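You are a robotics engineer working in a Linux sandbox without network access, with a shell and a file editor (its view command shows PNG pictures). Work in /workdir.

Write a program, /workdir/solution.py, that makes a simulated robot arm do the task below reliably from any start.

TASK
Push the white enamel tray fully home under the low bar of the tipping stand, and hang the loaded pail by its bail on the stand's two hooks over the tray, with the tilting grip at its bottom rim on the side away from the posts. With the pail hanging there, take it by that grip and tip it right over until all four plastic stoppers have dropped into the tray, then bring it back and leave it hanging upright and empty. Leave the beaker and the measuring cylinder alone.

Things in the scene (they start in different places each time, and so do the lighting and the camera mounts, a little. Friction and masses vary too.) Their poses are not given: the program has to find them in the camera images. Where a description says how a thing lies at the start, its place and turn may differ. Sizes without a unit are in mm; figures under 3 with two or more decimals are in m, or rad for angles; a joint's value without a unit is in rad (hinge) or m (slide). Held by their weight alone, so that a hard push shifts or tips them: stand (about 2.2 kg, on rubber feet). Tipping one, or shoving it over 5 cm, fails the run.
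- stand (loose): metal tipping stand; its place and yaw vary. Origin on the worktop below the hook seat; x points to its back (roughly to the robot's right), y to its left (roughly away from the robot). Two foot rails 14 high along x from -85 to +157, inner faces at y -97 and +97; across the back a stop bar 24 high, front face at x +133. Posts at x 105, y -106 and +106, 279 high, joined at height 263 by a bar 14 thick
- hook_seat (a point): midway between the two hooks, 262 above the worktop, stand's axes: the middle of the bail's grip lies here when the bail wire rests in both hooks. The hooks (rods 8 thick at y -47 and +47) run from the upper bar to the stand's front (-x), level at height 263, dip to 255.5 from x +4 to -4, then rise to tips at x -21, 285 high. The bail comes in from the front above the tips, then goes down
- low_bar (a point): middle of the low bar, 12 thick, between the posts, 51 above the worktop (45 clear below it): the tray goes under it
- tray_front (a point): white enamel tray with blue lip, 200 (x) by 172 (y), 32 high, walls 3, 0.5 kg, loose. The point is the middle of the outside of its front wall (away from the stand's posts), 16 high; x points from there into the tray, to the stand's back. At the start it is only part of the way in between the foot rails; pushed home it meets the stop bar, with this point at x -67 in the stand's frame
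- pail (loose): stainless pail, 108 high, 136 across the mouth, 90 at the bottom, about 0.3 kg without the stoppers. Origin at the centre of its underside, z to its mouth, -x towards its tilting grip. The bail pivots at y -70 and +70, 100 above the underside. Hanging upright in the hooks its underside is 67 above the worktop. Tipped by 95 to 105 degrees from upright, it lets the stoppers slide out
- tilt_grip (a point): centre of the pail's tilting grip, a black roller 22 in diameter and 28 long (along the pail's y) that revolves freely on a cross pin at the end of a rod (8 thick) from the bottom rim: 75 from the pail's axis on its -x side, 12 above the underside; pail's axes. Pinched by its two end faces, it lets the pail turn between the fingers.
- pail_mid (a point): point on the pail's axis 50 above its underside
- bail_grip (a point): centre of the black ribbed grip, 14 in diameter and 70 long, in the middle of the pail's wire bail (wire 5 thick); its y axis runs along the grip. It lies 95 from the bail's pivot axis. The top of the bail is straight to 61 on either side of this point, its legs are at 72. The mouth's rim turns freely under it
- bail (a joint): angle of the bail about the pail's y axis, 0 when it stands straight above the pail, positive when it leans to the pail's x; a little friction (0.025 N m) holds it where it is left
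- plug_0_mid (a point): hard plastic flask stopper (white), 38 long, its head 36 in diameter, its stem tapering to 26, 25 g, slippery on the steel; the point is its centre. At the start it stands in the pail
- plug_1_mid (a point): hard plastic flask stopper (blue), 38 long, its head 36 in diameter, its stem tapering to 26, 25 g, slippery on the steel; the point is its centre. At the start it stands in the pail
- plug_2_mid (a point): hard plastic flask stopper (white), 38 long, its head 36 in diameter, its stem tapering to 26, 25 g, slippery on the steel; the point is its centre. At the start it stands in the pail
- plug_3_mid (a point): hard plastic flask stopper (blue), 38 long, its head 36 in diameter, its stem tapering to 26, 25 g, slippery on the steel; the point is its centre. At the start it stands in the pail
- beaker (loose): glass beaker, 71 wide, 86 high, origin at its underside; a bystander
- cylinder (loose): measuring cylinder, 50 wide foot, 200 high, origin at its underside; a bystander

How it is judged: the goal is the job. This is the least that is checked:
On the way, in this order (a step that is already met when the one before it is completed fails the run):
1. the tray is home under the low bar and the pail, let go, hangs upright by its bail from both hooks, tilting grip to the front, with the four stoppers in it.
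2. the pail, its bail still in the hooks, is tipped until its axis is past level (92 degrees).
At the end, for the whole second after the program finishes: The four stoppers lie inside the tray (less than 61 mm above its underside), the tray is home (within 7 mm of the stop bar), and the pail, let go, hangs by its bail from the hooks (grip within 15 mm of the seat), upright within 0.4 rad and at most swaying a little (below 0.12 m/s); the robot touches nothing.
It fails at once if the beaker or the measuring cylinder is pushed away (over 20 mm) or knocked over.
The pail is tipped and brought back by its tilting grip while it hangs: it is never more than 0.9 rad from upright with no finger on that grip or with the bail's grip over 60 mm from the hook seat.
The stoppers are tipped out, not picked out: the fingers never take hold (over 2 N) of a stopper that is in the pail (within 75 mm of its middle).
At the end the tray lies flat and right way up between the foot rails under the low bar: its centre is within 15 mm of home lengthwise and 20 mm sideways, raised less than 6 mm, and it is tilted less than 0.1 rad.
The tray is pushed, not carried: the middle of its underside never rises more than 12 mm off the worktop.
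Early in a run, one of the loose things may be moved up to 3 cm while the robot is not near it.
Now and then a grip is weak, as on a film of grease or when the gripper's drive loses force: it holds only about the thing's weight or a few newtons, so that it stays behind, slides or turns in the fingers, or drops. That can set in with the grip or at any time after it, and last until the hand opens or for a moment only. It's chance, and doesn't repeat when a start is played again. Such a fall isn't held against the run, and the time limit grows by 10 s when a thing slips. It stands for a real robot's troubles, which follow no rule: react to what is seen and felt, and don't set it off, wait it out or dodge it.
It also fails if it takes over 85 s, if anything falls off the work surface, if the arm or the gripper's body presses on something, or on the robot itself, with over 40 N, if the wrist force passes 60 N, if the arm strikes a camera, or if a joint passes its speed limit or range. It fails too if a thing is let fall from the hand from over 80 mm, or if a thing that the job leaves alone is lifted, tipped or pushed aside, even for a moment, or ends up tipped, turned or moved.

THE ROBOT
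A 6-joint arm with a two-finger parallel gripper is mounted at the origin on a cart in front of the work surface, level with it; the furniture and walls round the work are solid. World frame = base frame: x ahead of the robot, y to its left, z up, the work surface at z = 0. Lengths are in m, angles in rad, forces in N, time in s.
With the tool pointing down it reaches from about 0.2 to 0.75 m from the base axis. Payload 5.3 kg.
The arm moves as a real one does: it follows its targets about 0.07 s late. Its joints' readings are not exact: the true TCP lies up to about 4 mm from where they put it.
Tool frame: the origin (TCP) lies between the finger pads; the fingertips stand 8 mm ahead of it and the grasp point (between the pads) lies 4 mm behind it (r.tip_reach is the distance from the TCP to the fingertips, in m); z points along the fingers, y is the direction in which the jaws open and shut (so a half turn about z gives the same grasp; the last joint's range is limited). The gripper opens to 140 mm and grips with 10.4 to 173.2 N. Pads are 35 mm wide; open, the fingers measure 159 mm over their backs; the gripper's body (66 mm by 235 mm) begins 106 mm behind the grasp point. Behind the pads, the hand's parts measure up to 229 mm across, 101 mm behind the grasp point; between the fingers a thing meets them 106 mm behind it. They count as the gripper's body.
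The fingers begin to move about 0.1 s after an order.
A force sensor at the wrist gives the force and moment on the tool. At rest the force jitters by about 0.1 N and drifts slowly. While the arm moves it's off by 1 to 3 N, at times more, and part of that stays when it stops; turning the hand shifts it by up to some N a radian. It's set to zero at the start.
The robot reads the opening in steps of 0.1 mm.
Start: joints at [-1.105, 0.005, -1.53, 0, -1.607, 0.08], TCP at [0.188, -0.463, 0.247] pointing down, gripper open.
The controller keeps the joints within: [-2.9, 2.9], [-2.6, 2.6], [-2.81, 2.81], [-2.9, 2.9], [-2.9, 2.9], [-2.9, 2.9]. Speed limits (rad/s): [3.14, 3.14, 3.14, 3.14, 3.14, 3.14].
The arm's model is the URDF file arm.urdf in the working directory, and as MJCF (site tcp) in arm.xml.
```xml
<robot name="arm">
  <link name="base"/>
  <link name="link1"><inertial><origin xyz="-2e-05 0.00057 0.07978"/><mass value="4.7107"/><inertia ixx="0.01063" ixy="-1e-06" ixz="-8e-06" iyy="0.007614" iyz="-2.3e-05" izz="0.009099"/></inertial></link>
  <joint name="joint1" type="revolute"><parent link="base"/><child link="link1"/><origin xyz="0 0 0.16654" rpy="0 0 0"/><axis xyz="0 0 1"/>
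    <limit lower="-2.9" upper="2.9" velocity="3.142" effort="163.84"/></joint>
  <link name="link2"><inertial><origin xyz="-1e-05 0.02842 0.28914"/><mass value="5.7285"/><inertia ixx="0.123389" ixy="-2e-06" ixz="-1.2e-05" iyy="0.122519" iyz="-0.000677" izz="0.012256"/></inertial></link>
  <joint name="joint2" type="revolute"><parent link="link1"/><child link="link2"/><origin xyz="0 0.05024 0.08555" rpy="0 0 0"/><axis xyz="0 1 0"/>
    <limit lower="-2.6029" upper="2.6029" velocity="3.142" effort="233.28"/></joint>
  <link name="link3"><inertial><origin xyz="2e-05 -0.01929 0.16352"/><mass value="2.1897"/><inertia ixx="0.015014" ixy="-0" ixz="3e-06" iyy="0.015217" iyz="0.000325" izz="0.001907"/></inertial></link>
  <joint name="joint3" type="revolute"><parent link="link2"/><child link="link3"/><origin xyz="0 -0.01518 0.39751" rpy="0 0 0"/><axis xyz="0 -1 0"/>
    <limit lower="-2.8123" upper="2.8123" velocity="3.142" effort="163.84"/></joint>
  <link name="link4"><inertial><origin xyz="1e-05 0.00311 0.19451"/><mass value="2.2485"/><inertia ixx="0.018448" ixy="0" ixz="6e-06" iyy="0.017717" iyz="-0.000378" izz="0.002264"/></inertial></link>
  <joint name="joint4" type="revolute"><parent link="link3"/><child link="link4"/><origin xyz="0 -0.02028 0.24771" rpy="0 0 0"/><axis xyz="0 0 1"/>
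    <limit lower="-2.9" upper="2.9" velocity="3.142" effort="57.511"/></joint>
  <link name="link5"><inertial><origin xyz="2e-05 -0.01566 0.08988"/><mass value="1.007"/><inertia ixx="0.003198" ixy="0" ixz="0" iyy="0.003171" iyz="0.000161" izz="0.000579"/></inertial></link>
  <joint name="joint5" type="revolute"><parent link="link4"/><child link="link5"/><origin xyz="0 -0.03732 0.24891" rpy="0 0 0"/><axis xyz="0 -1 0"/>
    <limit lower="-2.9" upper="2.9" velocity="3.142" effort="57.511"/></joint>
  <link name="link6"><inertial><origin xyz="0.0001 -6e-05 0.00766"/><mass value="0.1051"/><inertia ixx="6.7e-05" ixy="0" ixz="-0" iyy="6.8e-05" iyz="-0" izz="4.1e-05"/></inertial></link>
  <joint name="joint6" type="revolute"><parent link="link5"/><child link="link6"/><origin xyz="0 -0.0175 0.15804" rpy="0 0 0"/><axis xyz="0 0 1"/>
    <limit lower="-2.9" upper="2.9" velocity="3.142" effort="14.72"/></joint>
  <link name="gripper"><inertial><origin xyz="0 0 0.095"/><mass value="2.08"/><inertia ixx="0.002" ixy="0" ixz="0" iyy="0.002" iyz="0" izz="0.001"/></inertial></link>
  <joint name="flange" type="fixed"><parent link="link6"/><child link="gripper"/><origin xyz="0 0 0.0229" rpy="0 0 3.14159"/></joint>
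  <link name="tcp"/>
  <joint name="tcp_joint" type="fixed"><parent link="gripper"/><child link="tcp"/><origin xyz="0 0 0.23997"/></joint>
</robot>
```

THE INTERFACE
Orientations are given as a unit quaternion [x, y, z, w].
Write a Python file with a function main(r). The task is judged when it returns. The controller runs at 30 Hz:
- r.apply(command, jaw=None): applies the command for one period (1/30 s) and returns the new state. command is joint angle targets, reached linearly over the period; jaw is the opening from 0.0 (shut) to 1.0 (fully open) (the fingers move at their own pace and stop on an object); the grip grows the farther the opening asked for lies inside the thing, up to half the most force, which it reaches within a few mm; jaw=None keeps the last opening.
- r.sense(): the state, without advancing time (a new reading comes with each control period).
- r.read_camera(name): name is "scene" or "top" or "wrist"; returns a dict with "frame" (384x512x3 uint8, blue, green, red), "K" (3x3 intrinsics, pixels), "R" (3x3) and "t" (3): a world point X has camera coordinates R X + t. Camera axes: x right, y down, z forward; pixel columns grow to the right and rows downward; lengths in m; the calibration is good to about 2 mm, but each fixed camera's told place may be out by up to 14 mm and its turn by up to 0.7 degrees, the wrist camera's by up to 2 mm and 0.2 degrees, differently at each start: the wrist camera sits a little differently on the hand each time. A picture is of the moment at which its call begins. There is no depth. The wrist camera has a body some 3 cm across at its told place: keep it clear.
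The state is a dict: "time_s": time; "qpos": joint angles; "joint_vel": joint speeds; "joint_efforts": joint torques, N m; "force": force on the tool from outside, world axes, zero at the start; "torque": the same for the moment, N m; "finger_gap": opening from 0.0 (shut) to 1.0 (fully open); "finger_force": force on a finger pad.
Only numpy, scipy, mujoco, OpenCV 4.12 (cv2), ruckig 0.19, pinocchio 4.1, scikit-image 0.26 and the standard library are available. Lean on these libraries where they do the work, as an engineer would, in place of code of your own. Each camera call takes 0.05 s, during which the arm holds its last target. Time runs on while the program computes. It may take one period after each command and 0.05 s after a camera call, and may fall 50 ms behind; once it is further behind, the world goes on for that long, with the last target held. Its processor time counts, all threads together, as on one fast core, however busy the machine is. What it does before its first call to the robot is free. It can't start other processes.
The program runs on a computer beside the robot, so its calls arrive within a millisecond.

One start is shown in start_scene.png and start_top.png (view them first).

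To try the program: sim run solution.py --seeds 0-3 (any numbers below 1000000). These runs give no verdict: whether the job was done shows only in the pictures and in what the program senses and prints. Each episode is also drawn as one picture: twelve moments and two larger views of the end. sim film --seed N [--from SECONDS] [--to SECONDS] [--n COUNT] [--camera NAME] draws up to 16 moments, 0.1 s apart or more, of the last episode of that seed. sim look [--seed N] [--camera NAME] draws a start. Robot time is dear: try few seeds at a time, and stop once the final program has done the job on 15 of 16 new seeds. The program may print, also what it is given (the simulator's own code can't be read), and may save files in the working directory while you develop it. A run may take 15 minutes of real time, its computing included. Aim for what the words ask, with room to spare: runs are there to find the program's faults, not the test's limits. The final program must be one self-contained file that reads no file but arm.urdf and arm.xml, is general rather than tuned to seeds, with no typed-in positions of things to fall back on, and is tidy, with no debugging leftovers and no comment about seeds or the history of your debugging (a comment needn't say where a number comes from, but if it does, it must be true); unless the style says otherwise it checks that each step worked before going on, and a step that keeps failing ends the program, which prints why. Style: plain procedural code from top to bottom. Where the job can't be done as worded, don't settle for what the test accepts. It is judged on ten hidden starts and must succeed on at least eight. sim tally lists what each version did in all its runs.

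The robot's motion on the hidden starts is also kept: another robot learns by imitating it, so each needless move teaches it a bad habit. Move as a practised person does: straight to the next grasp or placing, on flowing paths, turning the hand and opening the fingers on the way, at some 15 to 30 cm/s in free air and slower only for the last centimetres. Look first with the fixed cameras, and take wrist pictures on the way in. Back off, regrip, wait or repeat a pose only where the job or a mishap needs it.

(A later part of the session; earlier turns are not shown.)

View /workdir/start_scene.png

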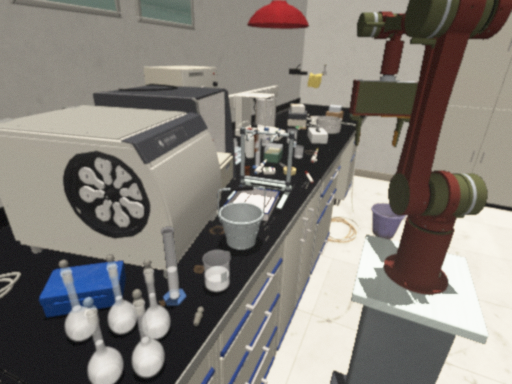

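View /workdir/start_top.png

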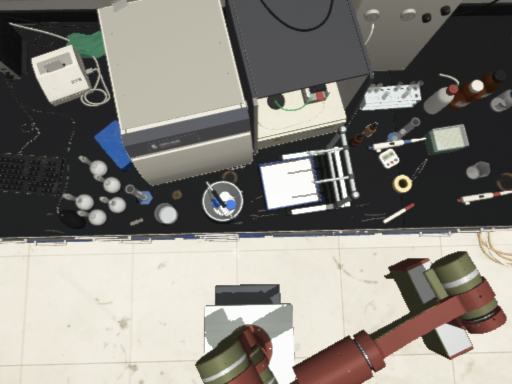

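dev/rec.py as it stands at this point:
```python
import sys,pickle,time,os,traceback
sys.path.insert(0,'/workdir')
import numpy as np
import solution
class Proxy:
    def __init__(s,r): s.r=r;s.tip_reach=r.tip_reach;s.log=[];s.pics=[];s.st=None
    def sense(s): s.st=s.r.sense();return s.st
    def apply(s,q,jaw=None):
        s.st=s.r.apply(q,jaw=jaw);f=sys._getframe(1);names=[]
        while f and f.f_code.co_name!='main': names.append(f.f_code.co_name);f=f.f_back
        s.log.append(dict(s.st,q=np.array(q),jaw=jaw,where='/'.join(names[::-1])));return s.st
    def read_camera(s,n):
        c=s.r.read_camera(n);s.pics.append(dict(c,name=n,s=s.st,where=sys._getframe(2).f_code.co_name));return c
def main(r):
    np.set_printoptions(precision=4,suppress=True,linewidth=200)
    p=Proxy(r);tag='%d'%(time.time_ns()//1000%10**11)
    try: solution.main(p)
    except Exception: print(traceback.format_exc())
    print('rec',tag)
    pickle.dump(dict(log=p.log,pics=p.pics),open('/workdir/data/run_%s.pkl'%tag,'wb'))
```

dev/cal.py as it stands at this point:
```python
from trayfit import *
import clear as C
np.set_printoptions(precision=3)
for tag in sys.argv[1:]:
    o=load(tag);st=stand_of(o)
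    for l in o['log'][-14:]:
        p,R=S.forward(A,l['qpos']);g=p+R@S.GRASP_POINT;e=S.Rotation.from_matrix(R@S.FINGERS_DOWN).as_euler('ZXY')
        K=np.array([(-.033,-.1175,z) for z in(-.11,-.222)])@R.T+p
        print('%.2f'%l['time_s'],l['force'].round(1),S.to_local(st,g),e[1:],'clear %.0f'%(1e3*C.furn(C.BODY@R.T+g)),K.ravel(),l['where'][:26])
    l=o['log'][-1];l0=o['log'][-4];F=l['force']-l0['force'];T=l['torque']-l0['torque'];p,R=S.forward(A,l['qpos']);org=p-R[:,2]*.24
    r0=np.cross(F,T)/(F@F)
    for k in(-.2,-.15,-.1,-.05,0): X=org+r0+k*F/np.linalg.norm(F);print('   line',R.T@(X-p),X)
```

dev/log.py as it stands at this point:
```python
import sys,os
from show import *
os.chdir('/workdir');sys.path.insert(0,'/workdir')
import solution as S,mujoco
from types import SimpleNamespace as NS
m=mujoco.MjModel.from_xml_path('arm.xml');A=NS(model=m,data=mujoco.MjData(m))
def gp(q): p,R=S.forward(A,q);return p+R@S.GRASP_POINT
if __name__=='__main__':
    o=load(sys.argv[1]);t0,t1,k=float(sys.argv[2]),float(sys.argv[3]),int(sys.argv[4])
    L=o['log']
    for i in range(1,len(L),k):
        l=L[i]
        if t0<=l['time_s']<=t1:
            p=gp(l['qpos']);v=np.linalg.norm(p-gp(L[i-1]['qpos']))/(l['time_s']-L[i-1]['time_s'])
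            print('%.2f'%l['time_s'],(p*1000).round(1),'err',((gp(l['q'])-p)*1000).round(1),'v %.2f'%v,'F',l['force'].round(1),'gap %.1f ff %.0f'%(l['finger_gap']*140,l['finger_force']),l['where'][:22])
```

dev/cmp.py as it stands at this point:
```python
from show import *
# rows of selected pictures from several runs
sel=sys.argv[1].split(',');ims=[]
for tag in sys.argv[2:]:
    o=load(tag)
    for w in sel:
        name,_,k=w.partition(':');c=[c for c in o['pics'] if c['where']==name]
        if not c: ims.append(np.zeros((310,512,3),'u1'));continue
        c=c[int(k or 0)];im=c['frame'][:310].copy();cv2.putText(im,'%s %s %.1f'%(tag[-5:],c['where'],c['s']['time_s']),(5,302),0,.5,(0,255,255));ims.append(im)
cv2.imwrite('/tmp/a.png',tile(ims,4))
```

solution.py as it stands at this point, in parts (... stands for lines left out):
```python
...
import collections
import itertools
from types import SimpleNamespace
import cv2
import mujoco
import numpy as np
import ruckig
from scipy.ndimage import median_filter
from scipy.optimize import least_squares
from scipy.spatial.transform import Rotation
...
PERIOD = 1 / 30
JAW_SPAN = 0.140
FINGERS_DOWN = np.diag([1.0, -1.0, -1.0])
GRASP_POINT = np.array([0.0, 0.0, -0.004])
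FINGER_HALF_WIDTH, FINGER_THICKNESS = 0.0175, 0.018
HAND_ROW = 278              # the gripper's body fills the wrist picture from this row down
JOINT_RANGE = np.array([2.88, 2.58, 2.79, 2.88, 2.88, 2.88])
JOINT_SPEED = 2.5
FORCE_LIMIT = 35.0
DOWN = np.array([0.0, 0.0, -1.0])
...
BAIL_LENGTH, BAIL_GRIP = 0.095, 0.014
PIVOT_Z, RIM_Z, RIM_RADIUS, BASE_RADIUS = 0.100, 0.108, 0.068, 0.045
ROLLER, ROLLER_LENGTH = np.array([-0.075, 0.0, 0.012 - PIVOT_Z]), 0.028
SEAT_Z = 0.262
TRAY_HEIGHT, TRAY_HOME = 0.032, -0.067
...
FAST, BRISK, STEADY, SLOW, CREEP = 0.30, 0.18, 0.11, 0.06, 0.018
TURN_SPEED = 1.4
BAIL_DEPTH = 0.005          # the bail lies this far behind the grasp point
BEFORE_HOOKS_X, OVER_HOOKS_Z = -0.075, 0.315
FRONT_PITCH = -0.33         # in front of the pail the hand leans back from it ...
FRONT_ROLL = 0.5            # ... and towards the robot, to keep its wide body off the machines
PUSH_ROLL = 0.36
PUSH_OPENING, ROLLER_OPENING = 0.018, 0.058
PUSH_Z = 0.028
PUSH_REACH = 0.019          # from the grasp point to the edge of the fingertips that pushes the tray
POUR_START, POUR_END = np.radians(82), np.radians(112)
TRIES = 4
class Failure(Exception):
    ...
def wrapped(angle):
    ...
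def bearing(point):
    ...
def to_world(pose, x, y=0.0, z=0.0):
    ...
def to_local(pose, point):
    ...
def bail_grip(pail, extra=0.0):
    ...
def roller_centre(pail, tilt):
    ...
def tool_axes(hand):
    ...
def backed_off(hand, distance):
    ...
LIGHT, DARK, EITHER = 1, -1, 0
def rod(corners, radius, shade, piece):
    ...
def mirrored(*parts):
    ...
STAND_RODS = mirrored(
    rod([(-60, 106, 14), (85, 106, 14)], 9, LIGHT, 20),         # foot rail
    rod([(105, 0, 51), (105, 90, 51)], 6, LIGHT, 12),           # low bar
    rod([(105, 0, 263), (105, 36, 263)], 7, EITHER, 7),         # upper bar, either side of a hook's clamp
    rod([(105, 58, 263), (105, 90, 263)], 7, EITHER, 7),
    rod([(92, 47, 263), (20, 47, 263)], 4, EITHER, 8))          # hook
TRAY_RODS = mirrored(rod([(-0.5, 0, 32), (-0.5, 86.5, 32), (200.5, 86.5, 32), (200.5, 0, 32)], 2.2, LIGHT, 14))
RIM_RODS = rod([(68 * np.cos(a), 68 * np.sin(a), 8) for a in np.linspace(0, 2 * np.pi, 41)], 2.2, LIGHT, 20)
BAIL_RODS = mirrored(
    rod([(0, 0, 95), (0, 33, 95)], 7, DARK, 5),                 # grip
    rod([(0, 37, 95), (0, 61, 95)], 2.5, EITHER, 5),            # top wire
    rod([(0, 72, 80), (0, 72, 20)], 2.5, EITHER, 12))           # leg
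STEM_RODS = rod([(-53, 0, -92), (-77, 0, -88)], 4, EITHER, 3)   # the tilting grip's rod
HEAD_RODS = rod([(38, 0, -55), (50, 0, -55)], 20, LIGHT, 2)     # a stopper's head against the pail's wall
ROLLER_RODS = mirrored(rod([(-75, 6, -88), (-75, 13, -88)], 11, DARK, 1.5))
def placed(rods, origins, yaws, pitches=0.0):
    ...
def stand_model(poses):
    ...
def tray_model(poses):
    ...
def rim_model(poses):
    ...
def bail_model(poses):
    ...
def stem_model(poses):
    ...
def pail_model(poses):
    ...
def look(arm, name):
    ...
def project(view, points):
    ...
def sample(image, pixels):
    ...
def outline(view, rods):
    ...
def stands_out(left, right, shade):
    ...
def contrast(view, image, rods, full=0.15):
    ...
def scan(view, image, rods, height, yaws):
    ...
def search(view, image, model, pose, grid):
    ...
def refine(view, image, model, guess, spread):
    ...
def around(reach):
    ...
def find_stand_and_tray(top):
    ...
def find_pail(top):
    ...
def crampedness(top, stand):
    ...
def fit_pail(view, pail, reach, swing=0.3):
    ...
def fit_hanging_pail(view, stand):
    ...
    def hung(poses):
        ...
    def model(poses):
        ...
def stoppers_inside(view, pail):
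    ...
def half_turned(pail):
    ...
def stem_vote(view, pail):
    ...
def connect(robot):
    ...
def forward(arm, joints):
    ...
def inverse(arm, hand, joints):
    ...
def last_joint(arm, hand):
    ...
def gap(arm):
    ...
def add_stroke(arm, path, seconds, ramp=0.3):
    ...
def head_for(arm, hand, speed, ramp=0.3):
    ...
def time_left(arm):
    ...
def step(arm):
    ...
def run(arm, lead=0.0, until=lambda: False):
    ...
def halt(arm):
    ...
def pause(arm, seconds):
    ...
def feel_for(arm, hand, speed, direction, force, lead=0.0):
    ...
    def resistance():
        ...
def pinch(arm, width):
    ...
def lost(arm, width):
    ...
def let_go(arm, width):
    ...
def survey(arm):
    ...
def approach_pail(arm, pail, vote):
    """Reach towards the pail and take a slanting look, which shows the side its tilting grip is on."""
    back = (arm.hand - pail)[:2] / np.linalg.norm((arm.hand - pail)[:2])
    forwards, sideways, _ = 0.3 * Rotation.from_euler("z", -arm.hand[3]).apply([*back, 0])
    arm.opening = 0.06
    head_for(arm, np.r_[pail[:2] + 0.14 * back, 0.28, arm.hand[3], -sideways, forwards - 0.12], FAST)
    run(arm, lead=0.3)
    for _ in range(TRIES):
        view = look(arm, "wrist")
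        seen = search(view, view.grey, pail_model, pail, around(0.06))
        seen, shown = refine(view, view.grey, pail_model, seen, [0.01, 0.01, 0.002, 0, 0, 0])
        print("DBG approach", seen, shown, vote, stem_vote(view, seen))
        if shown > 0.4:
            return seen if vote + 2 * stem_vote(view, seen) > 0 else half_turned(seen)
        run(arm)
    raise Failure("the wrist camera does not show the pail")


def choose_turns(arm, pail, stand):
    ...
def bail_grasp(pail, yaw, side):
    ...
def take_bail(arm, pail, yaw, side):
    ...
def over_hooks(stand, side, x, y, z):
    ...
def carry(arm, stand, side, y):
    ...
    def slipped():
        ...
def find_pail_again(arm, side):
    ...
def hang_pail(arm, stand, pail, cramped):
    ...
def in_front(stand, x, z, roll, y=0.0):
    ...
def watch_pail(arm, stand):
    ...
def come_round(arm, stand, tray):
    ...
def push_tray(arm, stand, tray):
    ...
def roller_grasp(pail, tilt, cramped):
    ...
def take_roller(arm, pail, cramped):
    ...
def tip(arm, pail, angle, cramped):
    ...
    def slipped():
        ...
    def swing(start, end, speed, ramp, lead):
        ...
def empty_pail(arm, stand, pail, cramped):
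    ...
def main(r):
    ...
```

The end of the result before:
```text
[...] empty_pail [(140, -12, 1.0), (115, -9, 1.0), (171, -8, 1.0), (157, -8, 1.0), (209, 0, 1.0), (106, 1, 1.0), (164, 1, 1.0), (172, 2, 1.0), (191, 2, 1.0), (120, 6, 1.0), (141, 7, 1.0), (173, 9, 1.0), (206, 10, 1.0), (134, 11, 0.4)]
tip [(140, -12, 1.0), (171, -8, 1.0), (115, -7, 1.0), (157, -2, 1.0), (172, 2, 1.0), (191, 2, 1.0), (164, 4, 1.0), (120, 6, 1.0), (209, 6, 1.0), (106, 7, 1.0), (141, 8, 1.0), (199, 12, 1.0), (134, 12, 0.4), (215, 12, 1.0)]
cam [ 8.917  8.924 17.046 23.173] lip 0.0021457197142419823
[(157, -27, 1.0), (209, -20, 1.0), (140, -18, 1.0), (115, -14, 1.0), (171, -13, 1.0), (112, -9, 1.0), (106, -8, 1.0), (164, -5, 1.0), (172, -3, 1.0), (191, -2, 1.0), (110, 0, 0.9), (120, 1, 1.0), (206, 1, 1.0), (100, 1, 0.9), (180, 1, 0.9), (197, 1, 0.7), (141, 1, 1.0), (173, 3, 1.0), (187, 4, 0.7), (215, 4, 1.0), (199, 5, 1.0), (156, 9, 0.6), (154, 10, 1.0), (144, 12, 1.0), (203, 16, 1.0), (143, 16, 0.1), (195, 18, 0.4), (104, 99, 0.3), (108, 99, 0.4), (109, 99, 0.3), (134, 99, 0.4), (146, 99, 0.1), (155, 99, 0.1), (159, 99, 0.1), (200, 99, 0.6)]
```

```bash
cd /workdir; for s in 172 191 157 115; do sim run dev/rec.py --seeds $s > /tmp/o$s.txt & done; wait; cat /tmp/o172.txt /tmp/o191.txt /tmp/o157.txt /tmp/o115.txt
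```

```text
seed 172: ran (24.6 s, 0.1 s of it while the program computed)
  peaks (forces smoothed over 0.04 s; joint_speed as a share of its limit): {'wrist_N': 13.21, 'joint_speed': 0.78}
  printed:
    DBG cramped 1.0
    DBG approach [ 0.4647  0.1321  0.1003  1.7085 -0.3872  0.    ] 0.8409090909090909 -1.05 -2.3457434
    DBG take [ 0.4613  0.1308  0.1    -1.4286  0.3848 -0.    ] 0.8039427061338682
    DBG stand [ 0.5828 -0.1916  0.0003 -1.3576] [-0.0073  0.0015  0.0003 -0.012 ] 0.9117647
    DBG seat True 0.2601055555555556 [-0.8961 -0.4771  4.3964]
    DBG round [-0.1397  0.0025  0.    ] 0.0005842877012940395 0.6254797776540121 [-0.07   -0.0014  0.0777] [-0.0344 -0.019 ] 0.84210527
    DBG home True 0.002899999999999986 -12.26090525789804
    DBG inside 0.0 0.0
    Done: the tray is home and the pail hangs empty.
    rec 21915153654
seed 172 drawn, picture: /workdir/pics/film_40_172.png
1 run
seed 191: ran (24.5 s, 0.1 s of it while the program computed)
  peaks (forces smoothed over 0.04 s; joint_speed as a share of its limit): {'wrist_N': 16.9, 'joint_speed': 0.77}
  printed:
    DBG cramped 1.0
    DBG approach [ 0.5203  0.1334  0.1004 -0.9586 -0.0924  0.    ] 0.48677826 0.0 2.7003899
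    DBG take [ 0.515   0.1312  0.1029 -1.0314 -0.0965  0.    ] 0.752621913301772
    DBG stand [ 0.5886 -0.1743  0.002  -1.2699] [-0.009  -0.0006  0.002  -0.0097] 0.88813335
    DBG seat True 0.2631 [-2.1889 -0.5821  3.7825]
    DBG round [-0.1325  0.0064  0.    ] -0.0005504809174350367 0.5949926570970185 [-0.0685 -0.0029  0.076 ] [-0.0229 -0.0488] 0.72816545
    DBG home True 0.0034999999999999892 -15.015370909503584
    DBG inside 0.0 0.23643889
    Done: the tray is home and the pail hangs empty.
    rec 21915142680
seed 191 drawn, picture: /workdir/pics/film_43_191.png
1 run
seed 157: ran (23.3 s, 0.1 s of it while the program computed)
  peaks (forces smoothed over 0.04 s; joint_speed as a share of its limit): {'wrist_N': 24.43, 'joint_speed': 0.77}
  printed:
    DBG cramped 1.0
    DBG approach [ 0.5139  0.045   0.1004  1.2821 -0.1346  0.    ] 0.60562503 -0.6734747 -2.0515347
    DBG take [ 0.5105  0.044   0.1015 -1.818   0.1531 -0.    ] 0.7143409839574841
    DBG stand [ 0.6006 -0.1875 -0.0003 -1.3952] [-0.0058  0.0017 -0.0003 -0.001 ] 0.84149116
    DBG seat True 0.2631 [-1.3895  0.6527  1.7744]
    DBG round [-0.1444  0.0072  0.    ] 0.011540216058619324 0.5983749957794838 [-0.0685 -0.0018  0.0777] [-0.0323 -0.0385] 0.5907665
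    DBG home True 0.002899999999999972 -11.553044276202714
    DBG inside 0.0 0.10979864
    Done: the tray is home and the pail hangs empty.
    rec 21915142957
seed 157 drawn, picture: /workdir/pics/film_41_157.png
1 run
seed 115: ran (16.62 s, 0.1 s of it while the program computed)
  peaks (forces smoothed over 0.04 s; joint_speed as a share of its limit): {'wrist_N': 47.6, 'joint_speed': 0.77}
  printed:
    DBG cramped 1.0
    DBG approach [0.5129 0.0669 0.0996 0.1979 0.1576 0.    ] 0.5171735 2.2524705 0.9995725
    DBG take [0.5083 0.0657 0.0983 0.1948 0.1567 0.    ] 0.828769013688371
    DBG stand [ 0.5935 -0.1868  0.0018 -1.3603] [-0.0031  0.0019  0.0018 -0.0001] 0.88842726
    DBG seat True 0.25954444444444447 [-0.1577 -2.1723  1.9346]
    DBG round [-0.1292  0.0006  0.    ] 0.008249242504180021 0.6025863958864796 [-0.066  -0.0031  0.0751] [-0.0732 -0.0225] 0.8152779
    DBG home True 0.004699999999999996 -17.17288468843361
    Stopped: the hand ran into something
    rec 21915615538
seed 115 drawn, picture: /workdir/pics/film_42_115.png
1 run
```

```bash
cd /workdir/dev; python3 cal.py 21915615538; python3 log.py 21915142957 12.8 17 2; python3 cmp.py approach_pail,come_round,tip,empty_pail:-1 21915153654 21915142680 21915142957 21915615538
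```

View /tmp/a.png

```text
16.15 [-0.1 -0.1  0.6] [-0.075 -0.001  0.08 ] [ 0.132 -0.171] clear 12 [ 0.667 -0.043  0.196  0.649 -0.027  0.305] empty_pail/take_roller/run
16.18 [0.2 1.1 0.3] [-0.074 -0.001  0.08 ] [ 0.125 -0.17 ] clear 12 [ 0.668 -0.043  0.195  0.651 -0.028  0.304] empty_pail/take_roller/run
16.22 [-0.2  0.3 -0.3] [-0.074 -0.002  0.079] [ 0.117 -0.168] clear 12 [ 0.668 -0.044  0.193  0.652 -0.028  0.303] empty_pail/take_roller/run
16.25 [-0.9 -0.3 -0.5] [-0.074 -0.002  0.079] [ 0.109 -0.167] clear 11 [ 0.669 -0.044  0.192  0.653 -0.028  0.302] empty_pail/take_roller/run
16.28 [-0.5  0.3  0. ] [-0.074 -0.003  0.078] [ 0.102 -0.165] clear 11 [ 0.669 -0.044  0.191  0.655 -0.028  0.301] empty_pail/take_roller/run
16.32 [-0.3  1.1 -0.4] [-0.074 -0.003  0.078] [ 0.094 -0.164] clear 10 [ 0.67  -0.044  0.19   0.656 -0.028  0.3  ] empty_pail/take_roller/run
16.35 [ 0.3  0.4 -0. ] [-0.074 -0.003  0.077] [ 0.086 -0.164] clear 9 [ 0.671 -0.044  0.188  0.658 -0.028  0.298] empty_pail/take_roller/run
16.38 [ 0.5  0.  -0. ] [-0.074 -0.003  0.077] [ 0.078 -0.165] clear 8 [ 0.671 -0.044  0.187  0.659 -0.028  0.297] empty_pail/take_roller/run
16.42 [ 0.1  0.1 -0. ] [-0.074 -0.003  0.077] [ 0.07  -0.166] clear 6 [ 0.672 -0.044  0.186  0.661 -0.027  0.296] empty_pail/take_roller/run
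16.45 [0.3 1.  0.1] [-0.073 -0.003  0.077] [ 0.063 -0.167] clear 5 [ 0.673 -0.044  0.185  0.662 -0.027  0.295] empty_pail/take_roller/run
16.48 [-0.1  0.5 -0. ] [-0.073 -0.003  0.077] [ 0.055 -0.167] clear 4 [ 0.674 -0.044  0.184  0.664 -0.027  0.295] empty_pail/take_roller/run
16.52 [-0.2  0.8  0. ] [-0.073 -0.003  0.077] [ 0.048 -0.168] clear 2 [ 0.675 -0.044  0.183  0.666 -0.026  0.294] empty_pail/take_roller/run
16.55 [0.2 0.6 0.2] [-0.073 -0.003  0.077] [ 0.041 -0.168] clear 1 [ 0.675 -0.043  0.182  0.667 -0.026  0.293] empty_pail/take_roller/run
16.58 [-47.2  -7.3  22.2] [-0.073 -0.004  0.077] [ 0.032 -0.168] clear 0 [ 0.675 -0.043  0.182  0.668 -0.026  0.292] empty_pail/take_roller/run
   line [-0.038 -0.191 -0.177] [ 0.742 -0.013  0.249]
   line [-0.036 -0.146 -0.2  ] [ 0.697 -0.02   0.27 ]
   line [-0.034 -0.102 -0.222] [ 0.652 -0.028  0.291]
   line [-0.033 -0.057 -0.245] [ 0.607 -0.035  0.312]
   line [-0.031 -0.012 -0.267] [ 0.563 -0.043  0.333]
12.82 [ 585.9 -105.1   27.6] err [1.1 0.  0.9] v 0.00 F [ 0.3 10.8  2.3] gap 18.0 ff 5 push_tray/run/step
12.88 [ 586.1 -105.    27.7] err [0.7 1.6 3.3] v 0.00 F [ 1.3  7.6 -0.8] gap 18.0 ff 4 push_tray/run/step
12.95 [ 585.8 -104.6   28.1] err [0.5 3.7 7. ] v 0.02 F [ 1.   0.7 -1.2] gap 18.0 ff 1 push_tray/run/step
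13.02 [ 584.2 -103.8   30.7] err [1.6 5.4 8.8] v 0.06 F [-0.5 -0.5  0.3] gap 18.0 ff 0 empty_pail/take_roller
13.08 [ 583.8 -101.8   35.2] err [1.7 4.9 8.1] v 0.08 F [-0.4  0.4  0.3] gap 21.4 ff 0 empty_pail/take_roller
13.15 [ 584.1 -100.2   40.1] err [1.3 3.  6.3] v 0.08 F [-0.8 -1.8  1.8] gap 36.4 ff 0 empty_pail/take_roller
13.22 [584.8 -98.5  45.4] err [ 0.6 -0.4  4.7] v 0.09 F [-1.4  0.8 -1. ] gap 51.9 ff 0 empty_pail/take_roller
13.28 [586.1 -98.8  51.8] err [-0.7 -2.4  3. ] v 0.10 F [-0.3  1.   0.4] gap 56.5 ff 0 empty_pail/take_roller
13.35 [ 586.7 -100.4   57.8] err [-1.2 -3.5  2.6] v 0.09 F [-0.1  0.7 -0. ] gap 57.6 ff 0 empty_pail/take_roller
13.42 [ 587.  -102.6   63.9] err [-1.5 -4.1  2.2] v 0.10 F [-0.1 -0.3  0.8] gap 58.0 ff 0 empty_pail/take_roller
13.48 [ 587.4 -105.    70. ] err [-1.9 -4.3  1.3] v 0.10 F [ 0.4 -0.6  0.4] gap 58.0 ff 0 empty_pail/take_roller
13.55 [ 587.8 -107.3   75.3] err [-2.2 -3.8 -0.1] v 0.08 F [-0.1 -0.9  0.6] gap 58.0 ff 0 empty_pail/take_roller
13.62 [ 588.  -109.3   79.3] err [-2.4 -3.1 -1.5] v 0.06 F [ 0.6 -0.9  1.1] gap 58.0 ff 0 empty_pail/take_roller
13.68 [ 588.1 -110.6   81.8] err [-2.5 -2.4 -2.9] v 0.04 F [ 1.3 -1.1  1.7] gap 58.0 ff 0 empty_pail/take_roller
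13.75 [ 587.9 -111.3   82.8] err [-2.3 -1.8 -3.6] v 0.01 F [ 0.6 -1.1  1.1] gap 58.0 ff 0 empty_pail/take_roller
13.82 [ 587.5 -111.8   82.7] err [-1.9 -1.3 -3.5] v 0.01 F [ 0.6 -0.3  0.6] gap 58.0 ff 0 empty_pail/take_roller
13.88 [ 586.6 -112.3   81.7] err [-1.  -0.8 -2.5] v 0.02 F [ 0.1 -0.2  0.4] gap 58.0 ff 0 empty_pail/take_roller
13.95 [ 585.8 -112.7   80.6] err [-0.2 -0.4 -1.5] v 0.02 F [-0.2 -0.5  0.1] gap 58.0 ff 0 empty_pail/take_roller
14.02 [ 585.4 -112.4   79.8] err [ 0.2 -0.7 -0.6] v 0.01 F [ 0.3 -0.2  0.1] gap 58.0 ff 0 empty_pail/take_roller
14.08 [ 585.3 -112.8   79.4] err [ 0.3 -0.3 -0.2] v 0.01 F [-0.1 -0.6  0.2] gap 58.0 ff 0 empty_pail/take_roller
14.15 [ 585.3 -113.2   79.3] err [ 0.3  0.1 -0.1] v 0.01 F [-0.1 -0.6  0.4] gap 58.0 ff 0 empty_pail/take_roller
14.22 [ 585.4 -113.3   79.2] err [ 0.2  0.3 -0. ] v 0.00 F [ 0.2 -0.3  0.2] gap 58.0 ff 0 empty_pail/take_roller
14.28 [ 585.5 -113.3   79.1] err [0.1 0.2 0.1] v 0.00 F [ 0.1 -0.2  0.1] gap 58.0 ff 0 empty_pail/take_roller
14.35 [ 585.5 -113.1   79. ] err [0.1 0.1 0.2] v 0.00 F [ 0.1 -0.2  0.2] gap 58.0 ff 0 empty_pail/take_roller
14.42 [ 585.5 -113.1   78.9] err [ 0.1 -0.   0.3] v 0.00 F [ 0.2 -0.1  0.2] gap 58.0 ff 0 empty_pail/take_roller
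14.48 [ 585.5 -113.    78.9] err [ 0.  -0.1  0.2] v 0.00 F [-0.1  0.   0.3] gap 58.0 ff 0 empty_pail/take_roller
14.55 [ 585.5 -113.    79. ] err [ 0.1 -0.1  0.2] v 0.00 F [-0.  -0.4  0.3] gap 58.0 ff 0 empty_pail/take_roller
14.62 [ 585.5 -113.    79. ] err [ 0.1 -0.1  0.2] v 0.00 F [-0.3 -0.5 -0. ] gap 58.0 ff 0 empty_pail/take_roller
14.68 [ 585.5 -113.    79. ] err [ 0.1 -0.   0.2] v 0.00 F [-0.3 -0.7  0.1] gap 54.6 ff 0 empty_pail/take_roller
14.75 [ 585.5 -113.    79. ] err [ 0.1 -0.   0.1] v 0.00 F [-0.3 -0.6 -0.1] gap 39.5 ff 0 empty_pail/take_roller
14.82 [ 585.4 -113.1   79. ] err [ 0.2 -0.   0.2] v 0.00 F [-2.2 -1.   0.2] gap 27.6 ff 86 empty_pail/take_roller
14.88 [ 585.4 -113.    79. ] err [ 0.2 -0.   0.1] v 0.00 F [-1.5 -0.4  0.2] gap 27.4 ff 86 empty_pail/take_roller
14.95 [ 585.4 -113.1   79. ] err [0.2 0.  0.2] v 0.00 F [-1.1 -0.7  0.2] gap 27.4 ff 86 empty_pail/tip/swing/r
15.02 [ 585.4 -113.1   79. ] err [0.1 0.5 0.6] v 0.00 F [-1.  -0.9  0.1] gap 27.4 ff 86 empty_pail/tip/swing/r
15.08 [ 585.2 -113.1   79.5] err [0.1 1.8 1.2] v 0.01 F [-0.7 -3.6 -2.6] gap 27.4 ff 86 empty_pail/tip/swing/r
15.15 [ 585.  -112.7   81.1] err [-0.1  3.7  1.7] v 0.03 F [-0.5 -6.5 -2.9] gap 27.4 ff 86 empty_pail/tip/swing/r
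15.22 [ 584.5 -109.8   83. ] err [-0.3  4.2  3. ] v 0.06 F [-1.  -3.7 -3.4] gap 27.4 ff 86 empty_pail/tip/swing/r
15.28 [ 584.  -105.4   86.1] err [-0.5  4.   4.4] v 0.09 F [-1.8  0.3 -2.4] gap 27.4 ff 86 empty_pail/tip/swing/r
15.35 [ 583.3 -100.5   90.7] err [-0.7  4.   5.7] v 0.11 F [-2.4  0.6 -1.6] gap 27.4 ff 86 empty_pail/tip/swing/r
15.42 [582.5 -95.4  97. ] err [-0.8  4.1  6.5] v 0.13 F [-2.4 -0.7 -1.9] gap 27.4 ff 86 empty_pail/tip/swing/r
15.48 [581.8 -90.2 104.5] err [-0.9  3.7  6.9] v 0.14 F [-1.4 -0.2 -1. ] gap 27.4 ff 86 empty_pail/tip/swing/r
15.55 [581.  -85.3 112.5] err [-0.9  3.1  7.2] v 0.14 F [-0.9  1.  -1.8] gap 27.4 ff 86 empty_pail/tip/swing/r
15.62 [580.3 -81.  120.8] err [-0.8  2.5  7.5] v 0.14 F [-1.5 -0.3 -1.5] gap 27.4 ff 86 empty_pail/tip/swing/r
15.68 [579.6 -77.4 129.5] err [-0.7  1.9  7.7] v 0.14 F [-1.9  0.2 -1.8] gap 27.4 ff 86 empty_pail/tip/swing/r
15.75 [579.  -74.5 138.3] err [-0.5  1.3  8. ] v 0.14 F [-2.3  0.8 -2. ] gap 27.4 ff 86 empty_pail/tip/swing/r
15.82 [578.6 -72.3 147.4] err [-0.4  0.6  8.1] v 0.14 F [-1.3 -0.8 -1.7] gap 27.4 ff 86 empty_pail/tip/swing/r
15.88 [578.3 -70.8 156.6] err [-0.2 -0.   8.2] v 0.14 F [-1.4  0.7 -1.5] gap 27.4 ff 86 empty_pail/tip/swing/r
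15.95 [578.1 -69.9 165.8] err [-0.1 -0.7  8.3] v 0.14 F [-1.3 -0.3 -1.9] gap 27.4 ff 86 empty_pail/tip/swing/r
16.02 [578.1 -69.8 175.1] err [ 0.1 -1.4  8.3] v 0.14 F [-1.4  0.5 -2.3] gap 27.4 ff 86 empty_pail/tip/swing/r
16.08 [578.2 -70.4 184.4] err [ 0.2 -2.1  8.2] v 0.14 F [-2.1  1.7 -2. ] gap 27.4 ff 86 empty_pail/tip/swing/r
16.15 [578.4 -71.7 193.6] err [ 0.3 -2.7  8.1] v 0.14 F [-2.3  0.3 -2.2] gap 27.4 ff 86 empty_pail/tip/swing/r
16.22 [578.7 -73.8 202.6] err [ 0.4 -3.3  7.7] v 0.14 F [-1.3  0.4 -2.2] gap 27.4 ff 86 empty_pail/tip/swing/r
16.28 [579.3 -76.3 211.1] err [ 0.4 -3.6  6.7] v 0.13 F [-1.3 -0.2 -1.5] gap 27.4 ff 86 empty_pail/tip/swing/r
16.35 [579.8 -79.2 218.6] err [ 0.4 -3.5  5.4] v 0.12 F [-0.9 -0.2 -2. ] gap 27.4 ff 86 empty_pail/tip/swing/r
16.42 [580.3 -82.  224.7] err [ 0.3 -3.2  4. ] v 0.09 F [-0.4  0.1 -1.9] gap 27.4 ff 86 empty_pail/tip/swing/r
16.48 [580.8 -84.4 229.4] err [ 0.2 -2.9  3. ] v 0.07 F [-1.  -0.5 -1.8] gap 27.4 ff 86 empty_pail/tip/swing/r
16.55 [581.1 -86.6 232.8] err [ 0.2 -2.4  2.4] v 0.06 F [-1.   0.  -2.4] gap 27.4 ff 86 empty_pail/tip/swing/r
16.62 [581.4 -88.6 235.4] err [ 0.1 -1.8  2. ] v 0.05 F [-0.6  0.3 -2.3] gap 27.4 ff 86 empty_pail/tip/swing/r
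16.68 [581.7 -90.2 237.6] err [ 0.1 -1.6  1.9] v 0.04 F [-0.3  0.3 -2.7] gap 27.4 ff 86 empty_pail/tip/swing/r
16.75 [581.9 -91.8 239.6] err [ 0.2 -1.5  2. ] v 0.04 F [ 0.   0.2 -2.7] gap 27.4 ff 86 empty_pail/tip/swing/r
16.82 [582.1 -93.4 241.7] err [ 0.2 -1.6  2.1] v 0.04 F [-0.4  0.3 -2.9] gap 27.4 ff 86 empty_pail/tip/swing/r
16.88 [582.4 -95.1 243.8] err [ 0.2 -1.5  2. ] v 0.04 F [-0.5  0.3 -3.1] gap 27.4 ff 86 empty_pail/tip/swing/r
16.95 [582.7 -96.8 246. ] err [ 0.3 -1.5  1.9] v 0.04 F [-0.6  0.5 -3.2] gap 27.4 ff 86 empty_pail/tip/swing/r
```

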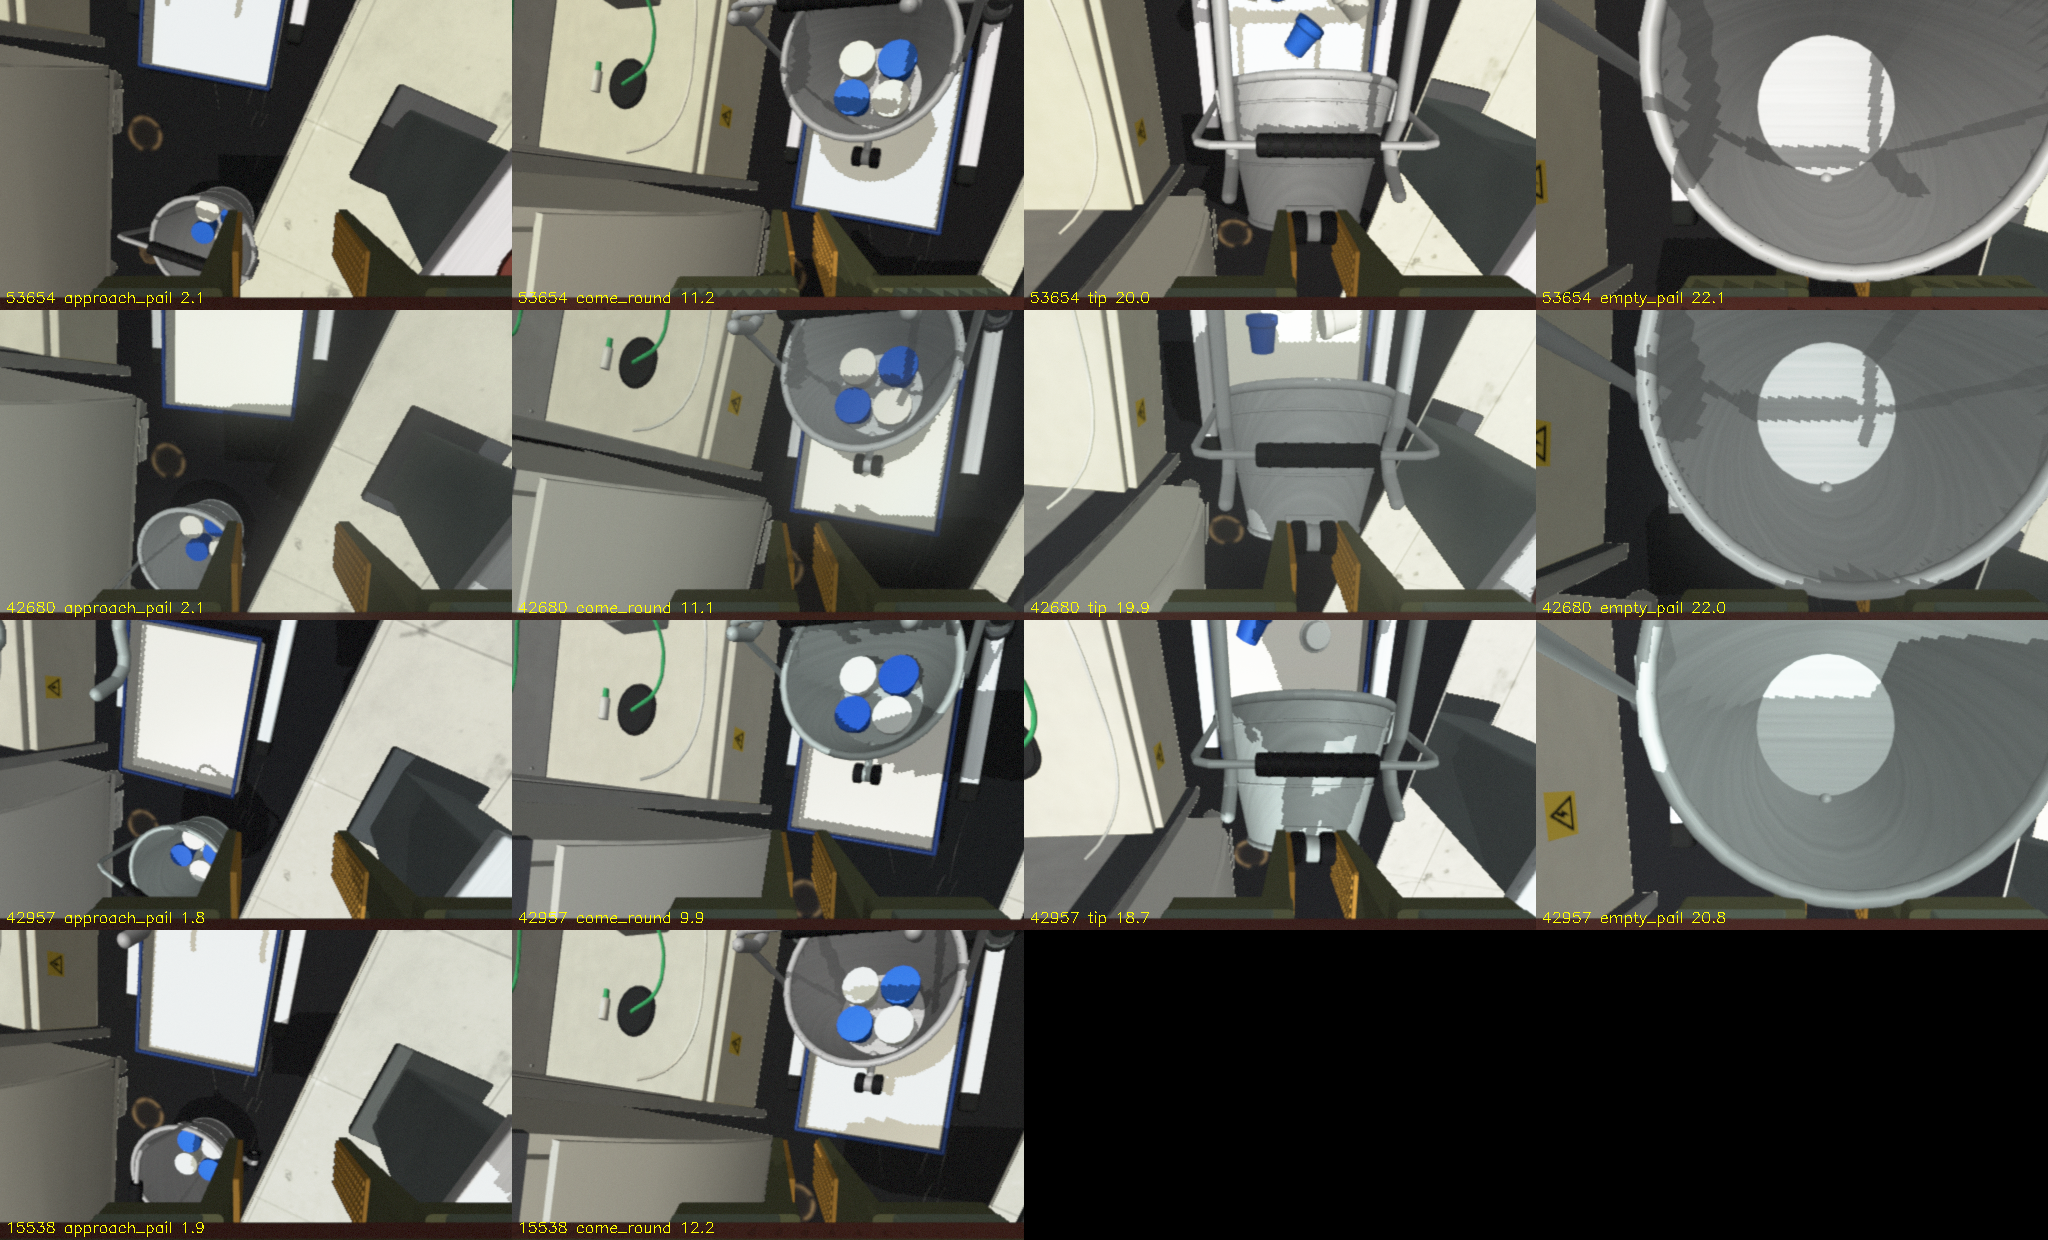

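```bash
cd /workdir; sed -i 's/-sideways, forwards - 0.12\]/-sideways, forwards + 0.1]/' solution.py; cd dev; cat > peaks.py <<'E'
from log import *
for tag in sys.argv[1:]:
    L=load(tag)['log'];out={}
    for l in L:
        w='/'.join(l['where'].split('/')[:2]);f=np.linalg.norm(l['force'])
        if f>out.get(w,(0,))[0]: out[w]=(round(f),round(l['time_s'],1))
    print(tag,{k:v for k,v in out.items() if v[0]>8})
E
python3 peaks.py 21915153654 21915142680 21915142957 21465183200; python3 log.py 21915142957 20.1 21.6 1
```

```text
21915153654 {'push_tray/run': (13, 14.1), 'push_tray/feel_for': (14, 14.0)}
21915142680 {'push_tray/run': (18, 13.9), 'push_tray/feel_for': (18, 13.8)}
21915142957 {'push_tray/run': (12, 12.8), 'push_tray/feel_for': (13, 12.7), 'empty_pail/run': (25, 21.8)}
21465183200 {'push_tray/run': (18, 14.5), 'push_tray/feel_for': (20, 14.5)}
20.10 [578.4 -71.5 140.4] err [ 0.8 -5.7 -8.5] v 0.16 F [ 0.9 -1.  -1.1] gap 27.4 ff 87 empty_pail/tip/swing/r
20.13 [578.7 -73.  135.1] err [ 0.9 -6.1 -8.3] v 0.17 F [ 0.8 -0.7  0.3] gap 27.4 ff 87 empty_pail/tip/swing/r
20.17 [578.9 -74.7 129.8] err [ 1.  -6.6 -8.1] v 0.16 F [ 1.  -0.5 -0.1] gap 27.4 ff 87 empty_pail/tip/swing/r
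20.20 [579.2 -76.6 124.7] err [ 1.1 -7.  -7.9] v 0.17 F [ 1.1  0.3 -0.4] gap 27.4 ff 87 empty_pail/tip/swing/r
20.23 [579.5 -78.8 119.6] err [ 1.2 -7.3 -7.5] v 0.17 F [ 0.7 -0.1 -1. ] gap 27.4 ff 87 empty_pail/tip/swing/r
20.27 [579.9 -81.1 114.7] err [ 1.3 -7.6 -7.1] v 0.16 F [ 0.8 -0.1 -0.7] gap 27.4 ff 87 empty_pail/tip/swing/r
20.30 [580.3 -83.7 109.9] err [ 1.5 -7.8 -6.6] v 0.16 F [ 0.9  0.7 -0.1] gap 27.4 ff 87 empty_pail/tip/swing/r
20.33 [580.7 -86.4 105.4] err [ 1.5 -7.8 -6. ] v 0.16 F [ 1.9 -0.3 -0.1] gap 27.4 ff 87 empty_pail/tip/swing/r
20.37 [581.1 -89.2 101.2] err [ 1.6 -7.7 -5.3] v 0.15 F [ 1.7  0.2 -0.5] gap 27.4 ff 87 empty_pail/tip/swing/r
20.40 [581.5 -92.   97.3] err [ 1.6 -7.5 -4.6] v 0.14 F [ 0.7 -0.4 -1.4] gap 27.4 ff 87 empty_pail/tip/swing/r
20.43 [581.9 -94.7  93.8] err [ 1.7 -7.2 -3.8] v 0.13 F [ 0.5 -0.3 -0.7] gap 27.4 ff 87 empty_pail/tip/swing/r
20.47 [582.3 -97.4  90.7] err [ 1.7 -6.7 -3.1] v 0.12 F [ 0.7 -0.5 -0.4] gap 27.4 ff 87 empty_pail/tip/swing/r
20.50 [582.7 -99.8  88. ] err [ 1.6 -6.3 -2.4] v 0.11 F [ 1.  -0.5  0.2] gap 27.4 ff 87 empty_pail/tip/swing/r
20.53 [ 583.1 -102.1   85.6] err [ 1.6 -5.8 -1.7] v 0.10 F [ 1.8 -0.7 -0.3] gap 27.4 ff 87 empty_pail/tip/swing/r
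20.57 [ 583.4 -104.1   83.6] err [ 1.5 -5.3 -1.1] v 0.09 F [ 1.8 -0.4 -0.7] gap 27.4 ff 87 empty_pail/tip/swing/r
20.60 [ 583.7 -105.8   82. ] err [ 1.4 -4.7 -0.6] v 0.07 F [ 1.5 -0.2 -0.9] gap 27.4 ff 87 empty_pail/tip/swing/r
20.63 [ 584.  -107.4   80.7] err [ 1.3 -4.1 -0.1] v 0.06 F [0.7 0.1 0.1] gap 27.4 ff 87 empty_pail/tip/swing/r
20.67 [ 584.3 -108.8   79.6] err [ 1.1 -3.4  0.3] v 0.05 F [ 1.  -0.4  0.3] gap 27.4 ff 87 empty_pail/tip/swing/r
20.70 [ 584.5 -110.    78.9] err [ 0.9 -2.6  0.7] v 0.04 F [ 1.  -0.3  1. ] gap 27.4 ff 87 empty_pail/tip/swing/r
20.73 [ 584.7 -111.    78.4] err [ 0.8 -1.9  0.9] v 0.03 F [ 0.9 -0.5 -0.2] gap 27.4 ff 87 empty_pail/tip/swing/r
20.77 [ 584.8 -111.6   78.2] err [ 0.7 -1.4  1. ] v 0.02 F [ 1.  -0.4 -0.4] gap 27.4 ff 87 empty_pail/tip/swing/r
20.80 [ 584.9 -112.    78.1] err [ 0.7 -1.1  1. ] v 0.01 F [ 0.7 -0.4 -0.6] gap 27.4 ff 87 empty_pail/tip/swing/r
20.83 [ 585.  -112.1   78.1] err [ 0.6 -1.   1. ] v 0.00 F [ 1.1 -0.  -0.7] gap 27.4 ff 87 empty_pail/tip/swing/r
20.92 [ 585.1 -112.3   78.4] err [ 0.5 -0.8  0.8] v 0.00 F [ 1.  -0.1 -1. ] gap 27.4 ff 87 empty_pail/let_go/step
20.95 [ 585.2 -112.4   78.5] err [ 0.4 -0.7  0.6] v 0.01 F [ 1.2 -0.4 -0.9] gap 27.4 ff 87 empty_pail/let_go/step
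20.98 [ 585.2 -112.5   78.7] err [ 0.3 -0.6  0.5] v 0.00 F [ 0.9 -0.1 -0.6] gap 27.4 ff 87 empty_pail/let_go/step
21.02 [ 585.3 -112.6   78.8] err [ 0.3 -0.4  0.3] v 0.01 F [ 0.3 -0.1 -0.1] gap 30.8 ff 0 empty_pail/let_go/step
21.05 [ 585.3 -112.8   79. ] err [ 0.3 -0.3  0.2] v 0.01 F [-0.3 -0.3 -0. ] gap 37.6 ff 0 empty_pail/let_go/step
21.08 [ 585.3 -112.9   79.1] err [ 0.3 -0.2  0.1] v 0.00 F [-0.1 -0.1  0.1] gap 46.0 ff 0 empty_pail/run/step
21.12 [ 585.3 -112.9   79.2] err [ 0.2 -0.2  0.1] v 0.00 F [-0.1 -0.2 -0.1] gap 52.0 ff 0 empty_pail/run/step
21.15 [ 585.4 -112.9   79.2] err [ 0.2 -0.1  0.3] v 0.00 F [-0.1 -0.4 -0.2] gap 55.1 ff 0 empty_pail/run/step
21.18 [ 585.4 -112.9   79.3] err [0.2 0.  0.8] v 0.00 F [ 0.2 -0.6 -0.2] gap 56.5 ff 0 empty_pail/run/step
21.22 [ 585.5 -112.9   79.5] err [0.1 0.1 1.5] v 0.01 F [ 0.1 -1.3 -0.5] gap 57.3 ff 0 empty_pail/run/step
21.25 [ 585.6 -112.9   79.8] err [-0.1  0.3  2.5] v 0.01 F [ 0.2 -2.1 -0.7] gap 57.6 ff 0 empty_pail/run/step
21.28 [ 585.7 -112.8   80.3] err [-0.3  0.5  3.8] v 0.01 F [ 0.6 -3.6 -1.6] gap 57.8 ff 0 empty_pail/run/step
21.32 [ 585.9 -112.8   80.9] err [-0.5  0.9  5.3] v 0.02 F [ 1.6 -6.1 -2.7] gap 58.0 ff 0 empty_pail/run/step
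21.35 [ 585.5 -112.8   81.7] err [-0.2  1.3  6.9] v 0.03 F [ 3.  -8.2 -3.6] gap 58.0 ff 0 empty_pail/run/step
21.38 [ 584.6 -112.8   83. ] err [0.7 1.8 8.2] v 0.05 F [  1.9 -10.4  -4.7] gap 58.0 ff 0 empty_pail/run/step
21.42 [ 583.7 -112.8   84.9] err [1.4 2.3 9.2] v 0.06 F [  0.7 -11.6  -4.6] gap 58.0 ff 0 empty_pail/run/step
21.45 [ 583.1 -112.8   87.2] err [1.9 2.8 9.8] v 0.07 F [  1.  -13.8  -5.1] gap 58.0 ff 0 empty_pail/run/step
21.48 [ 582.8 -112.8   89.8] err [ 2.2  3.3 10.1] v 0.08 F [  2.  -15.5  -5.9] gap 58.0 ff 0 empty_pail/run/step
21.52 [ 582.5 -112.8   92.6] err [ 2.4  3.7 10.1] v 0.08 F [  1.7 -17.5  -6.6] gap 58.0 ff 0 empty_pail/run/step
21.55 [ 582.3 -112.8   95.4] err [2.5 4.2 9.9] v 0.08 F [  1.9 -18.5  -7.2] gap 58.0 ff 0 empty_pail/run/step
21.58 [ 582.1 -112.8   98.1] err [2.6 4.5 9.5] v 0.08 F [  1.6 -20.4  -7.2] gap 58.0 ff 0 empty_pail/run/step
```

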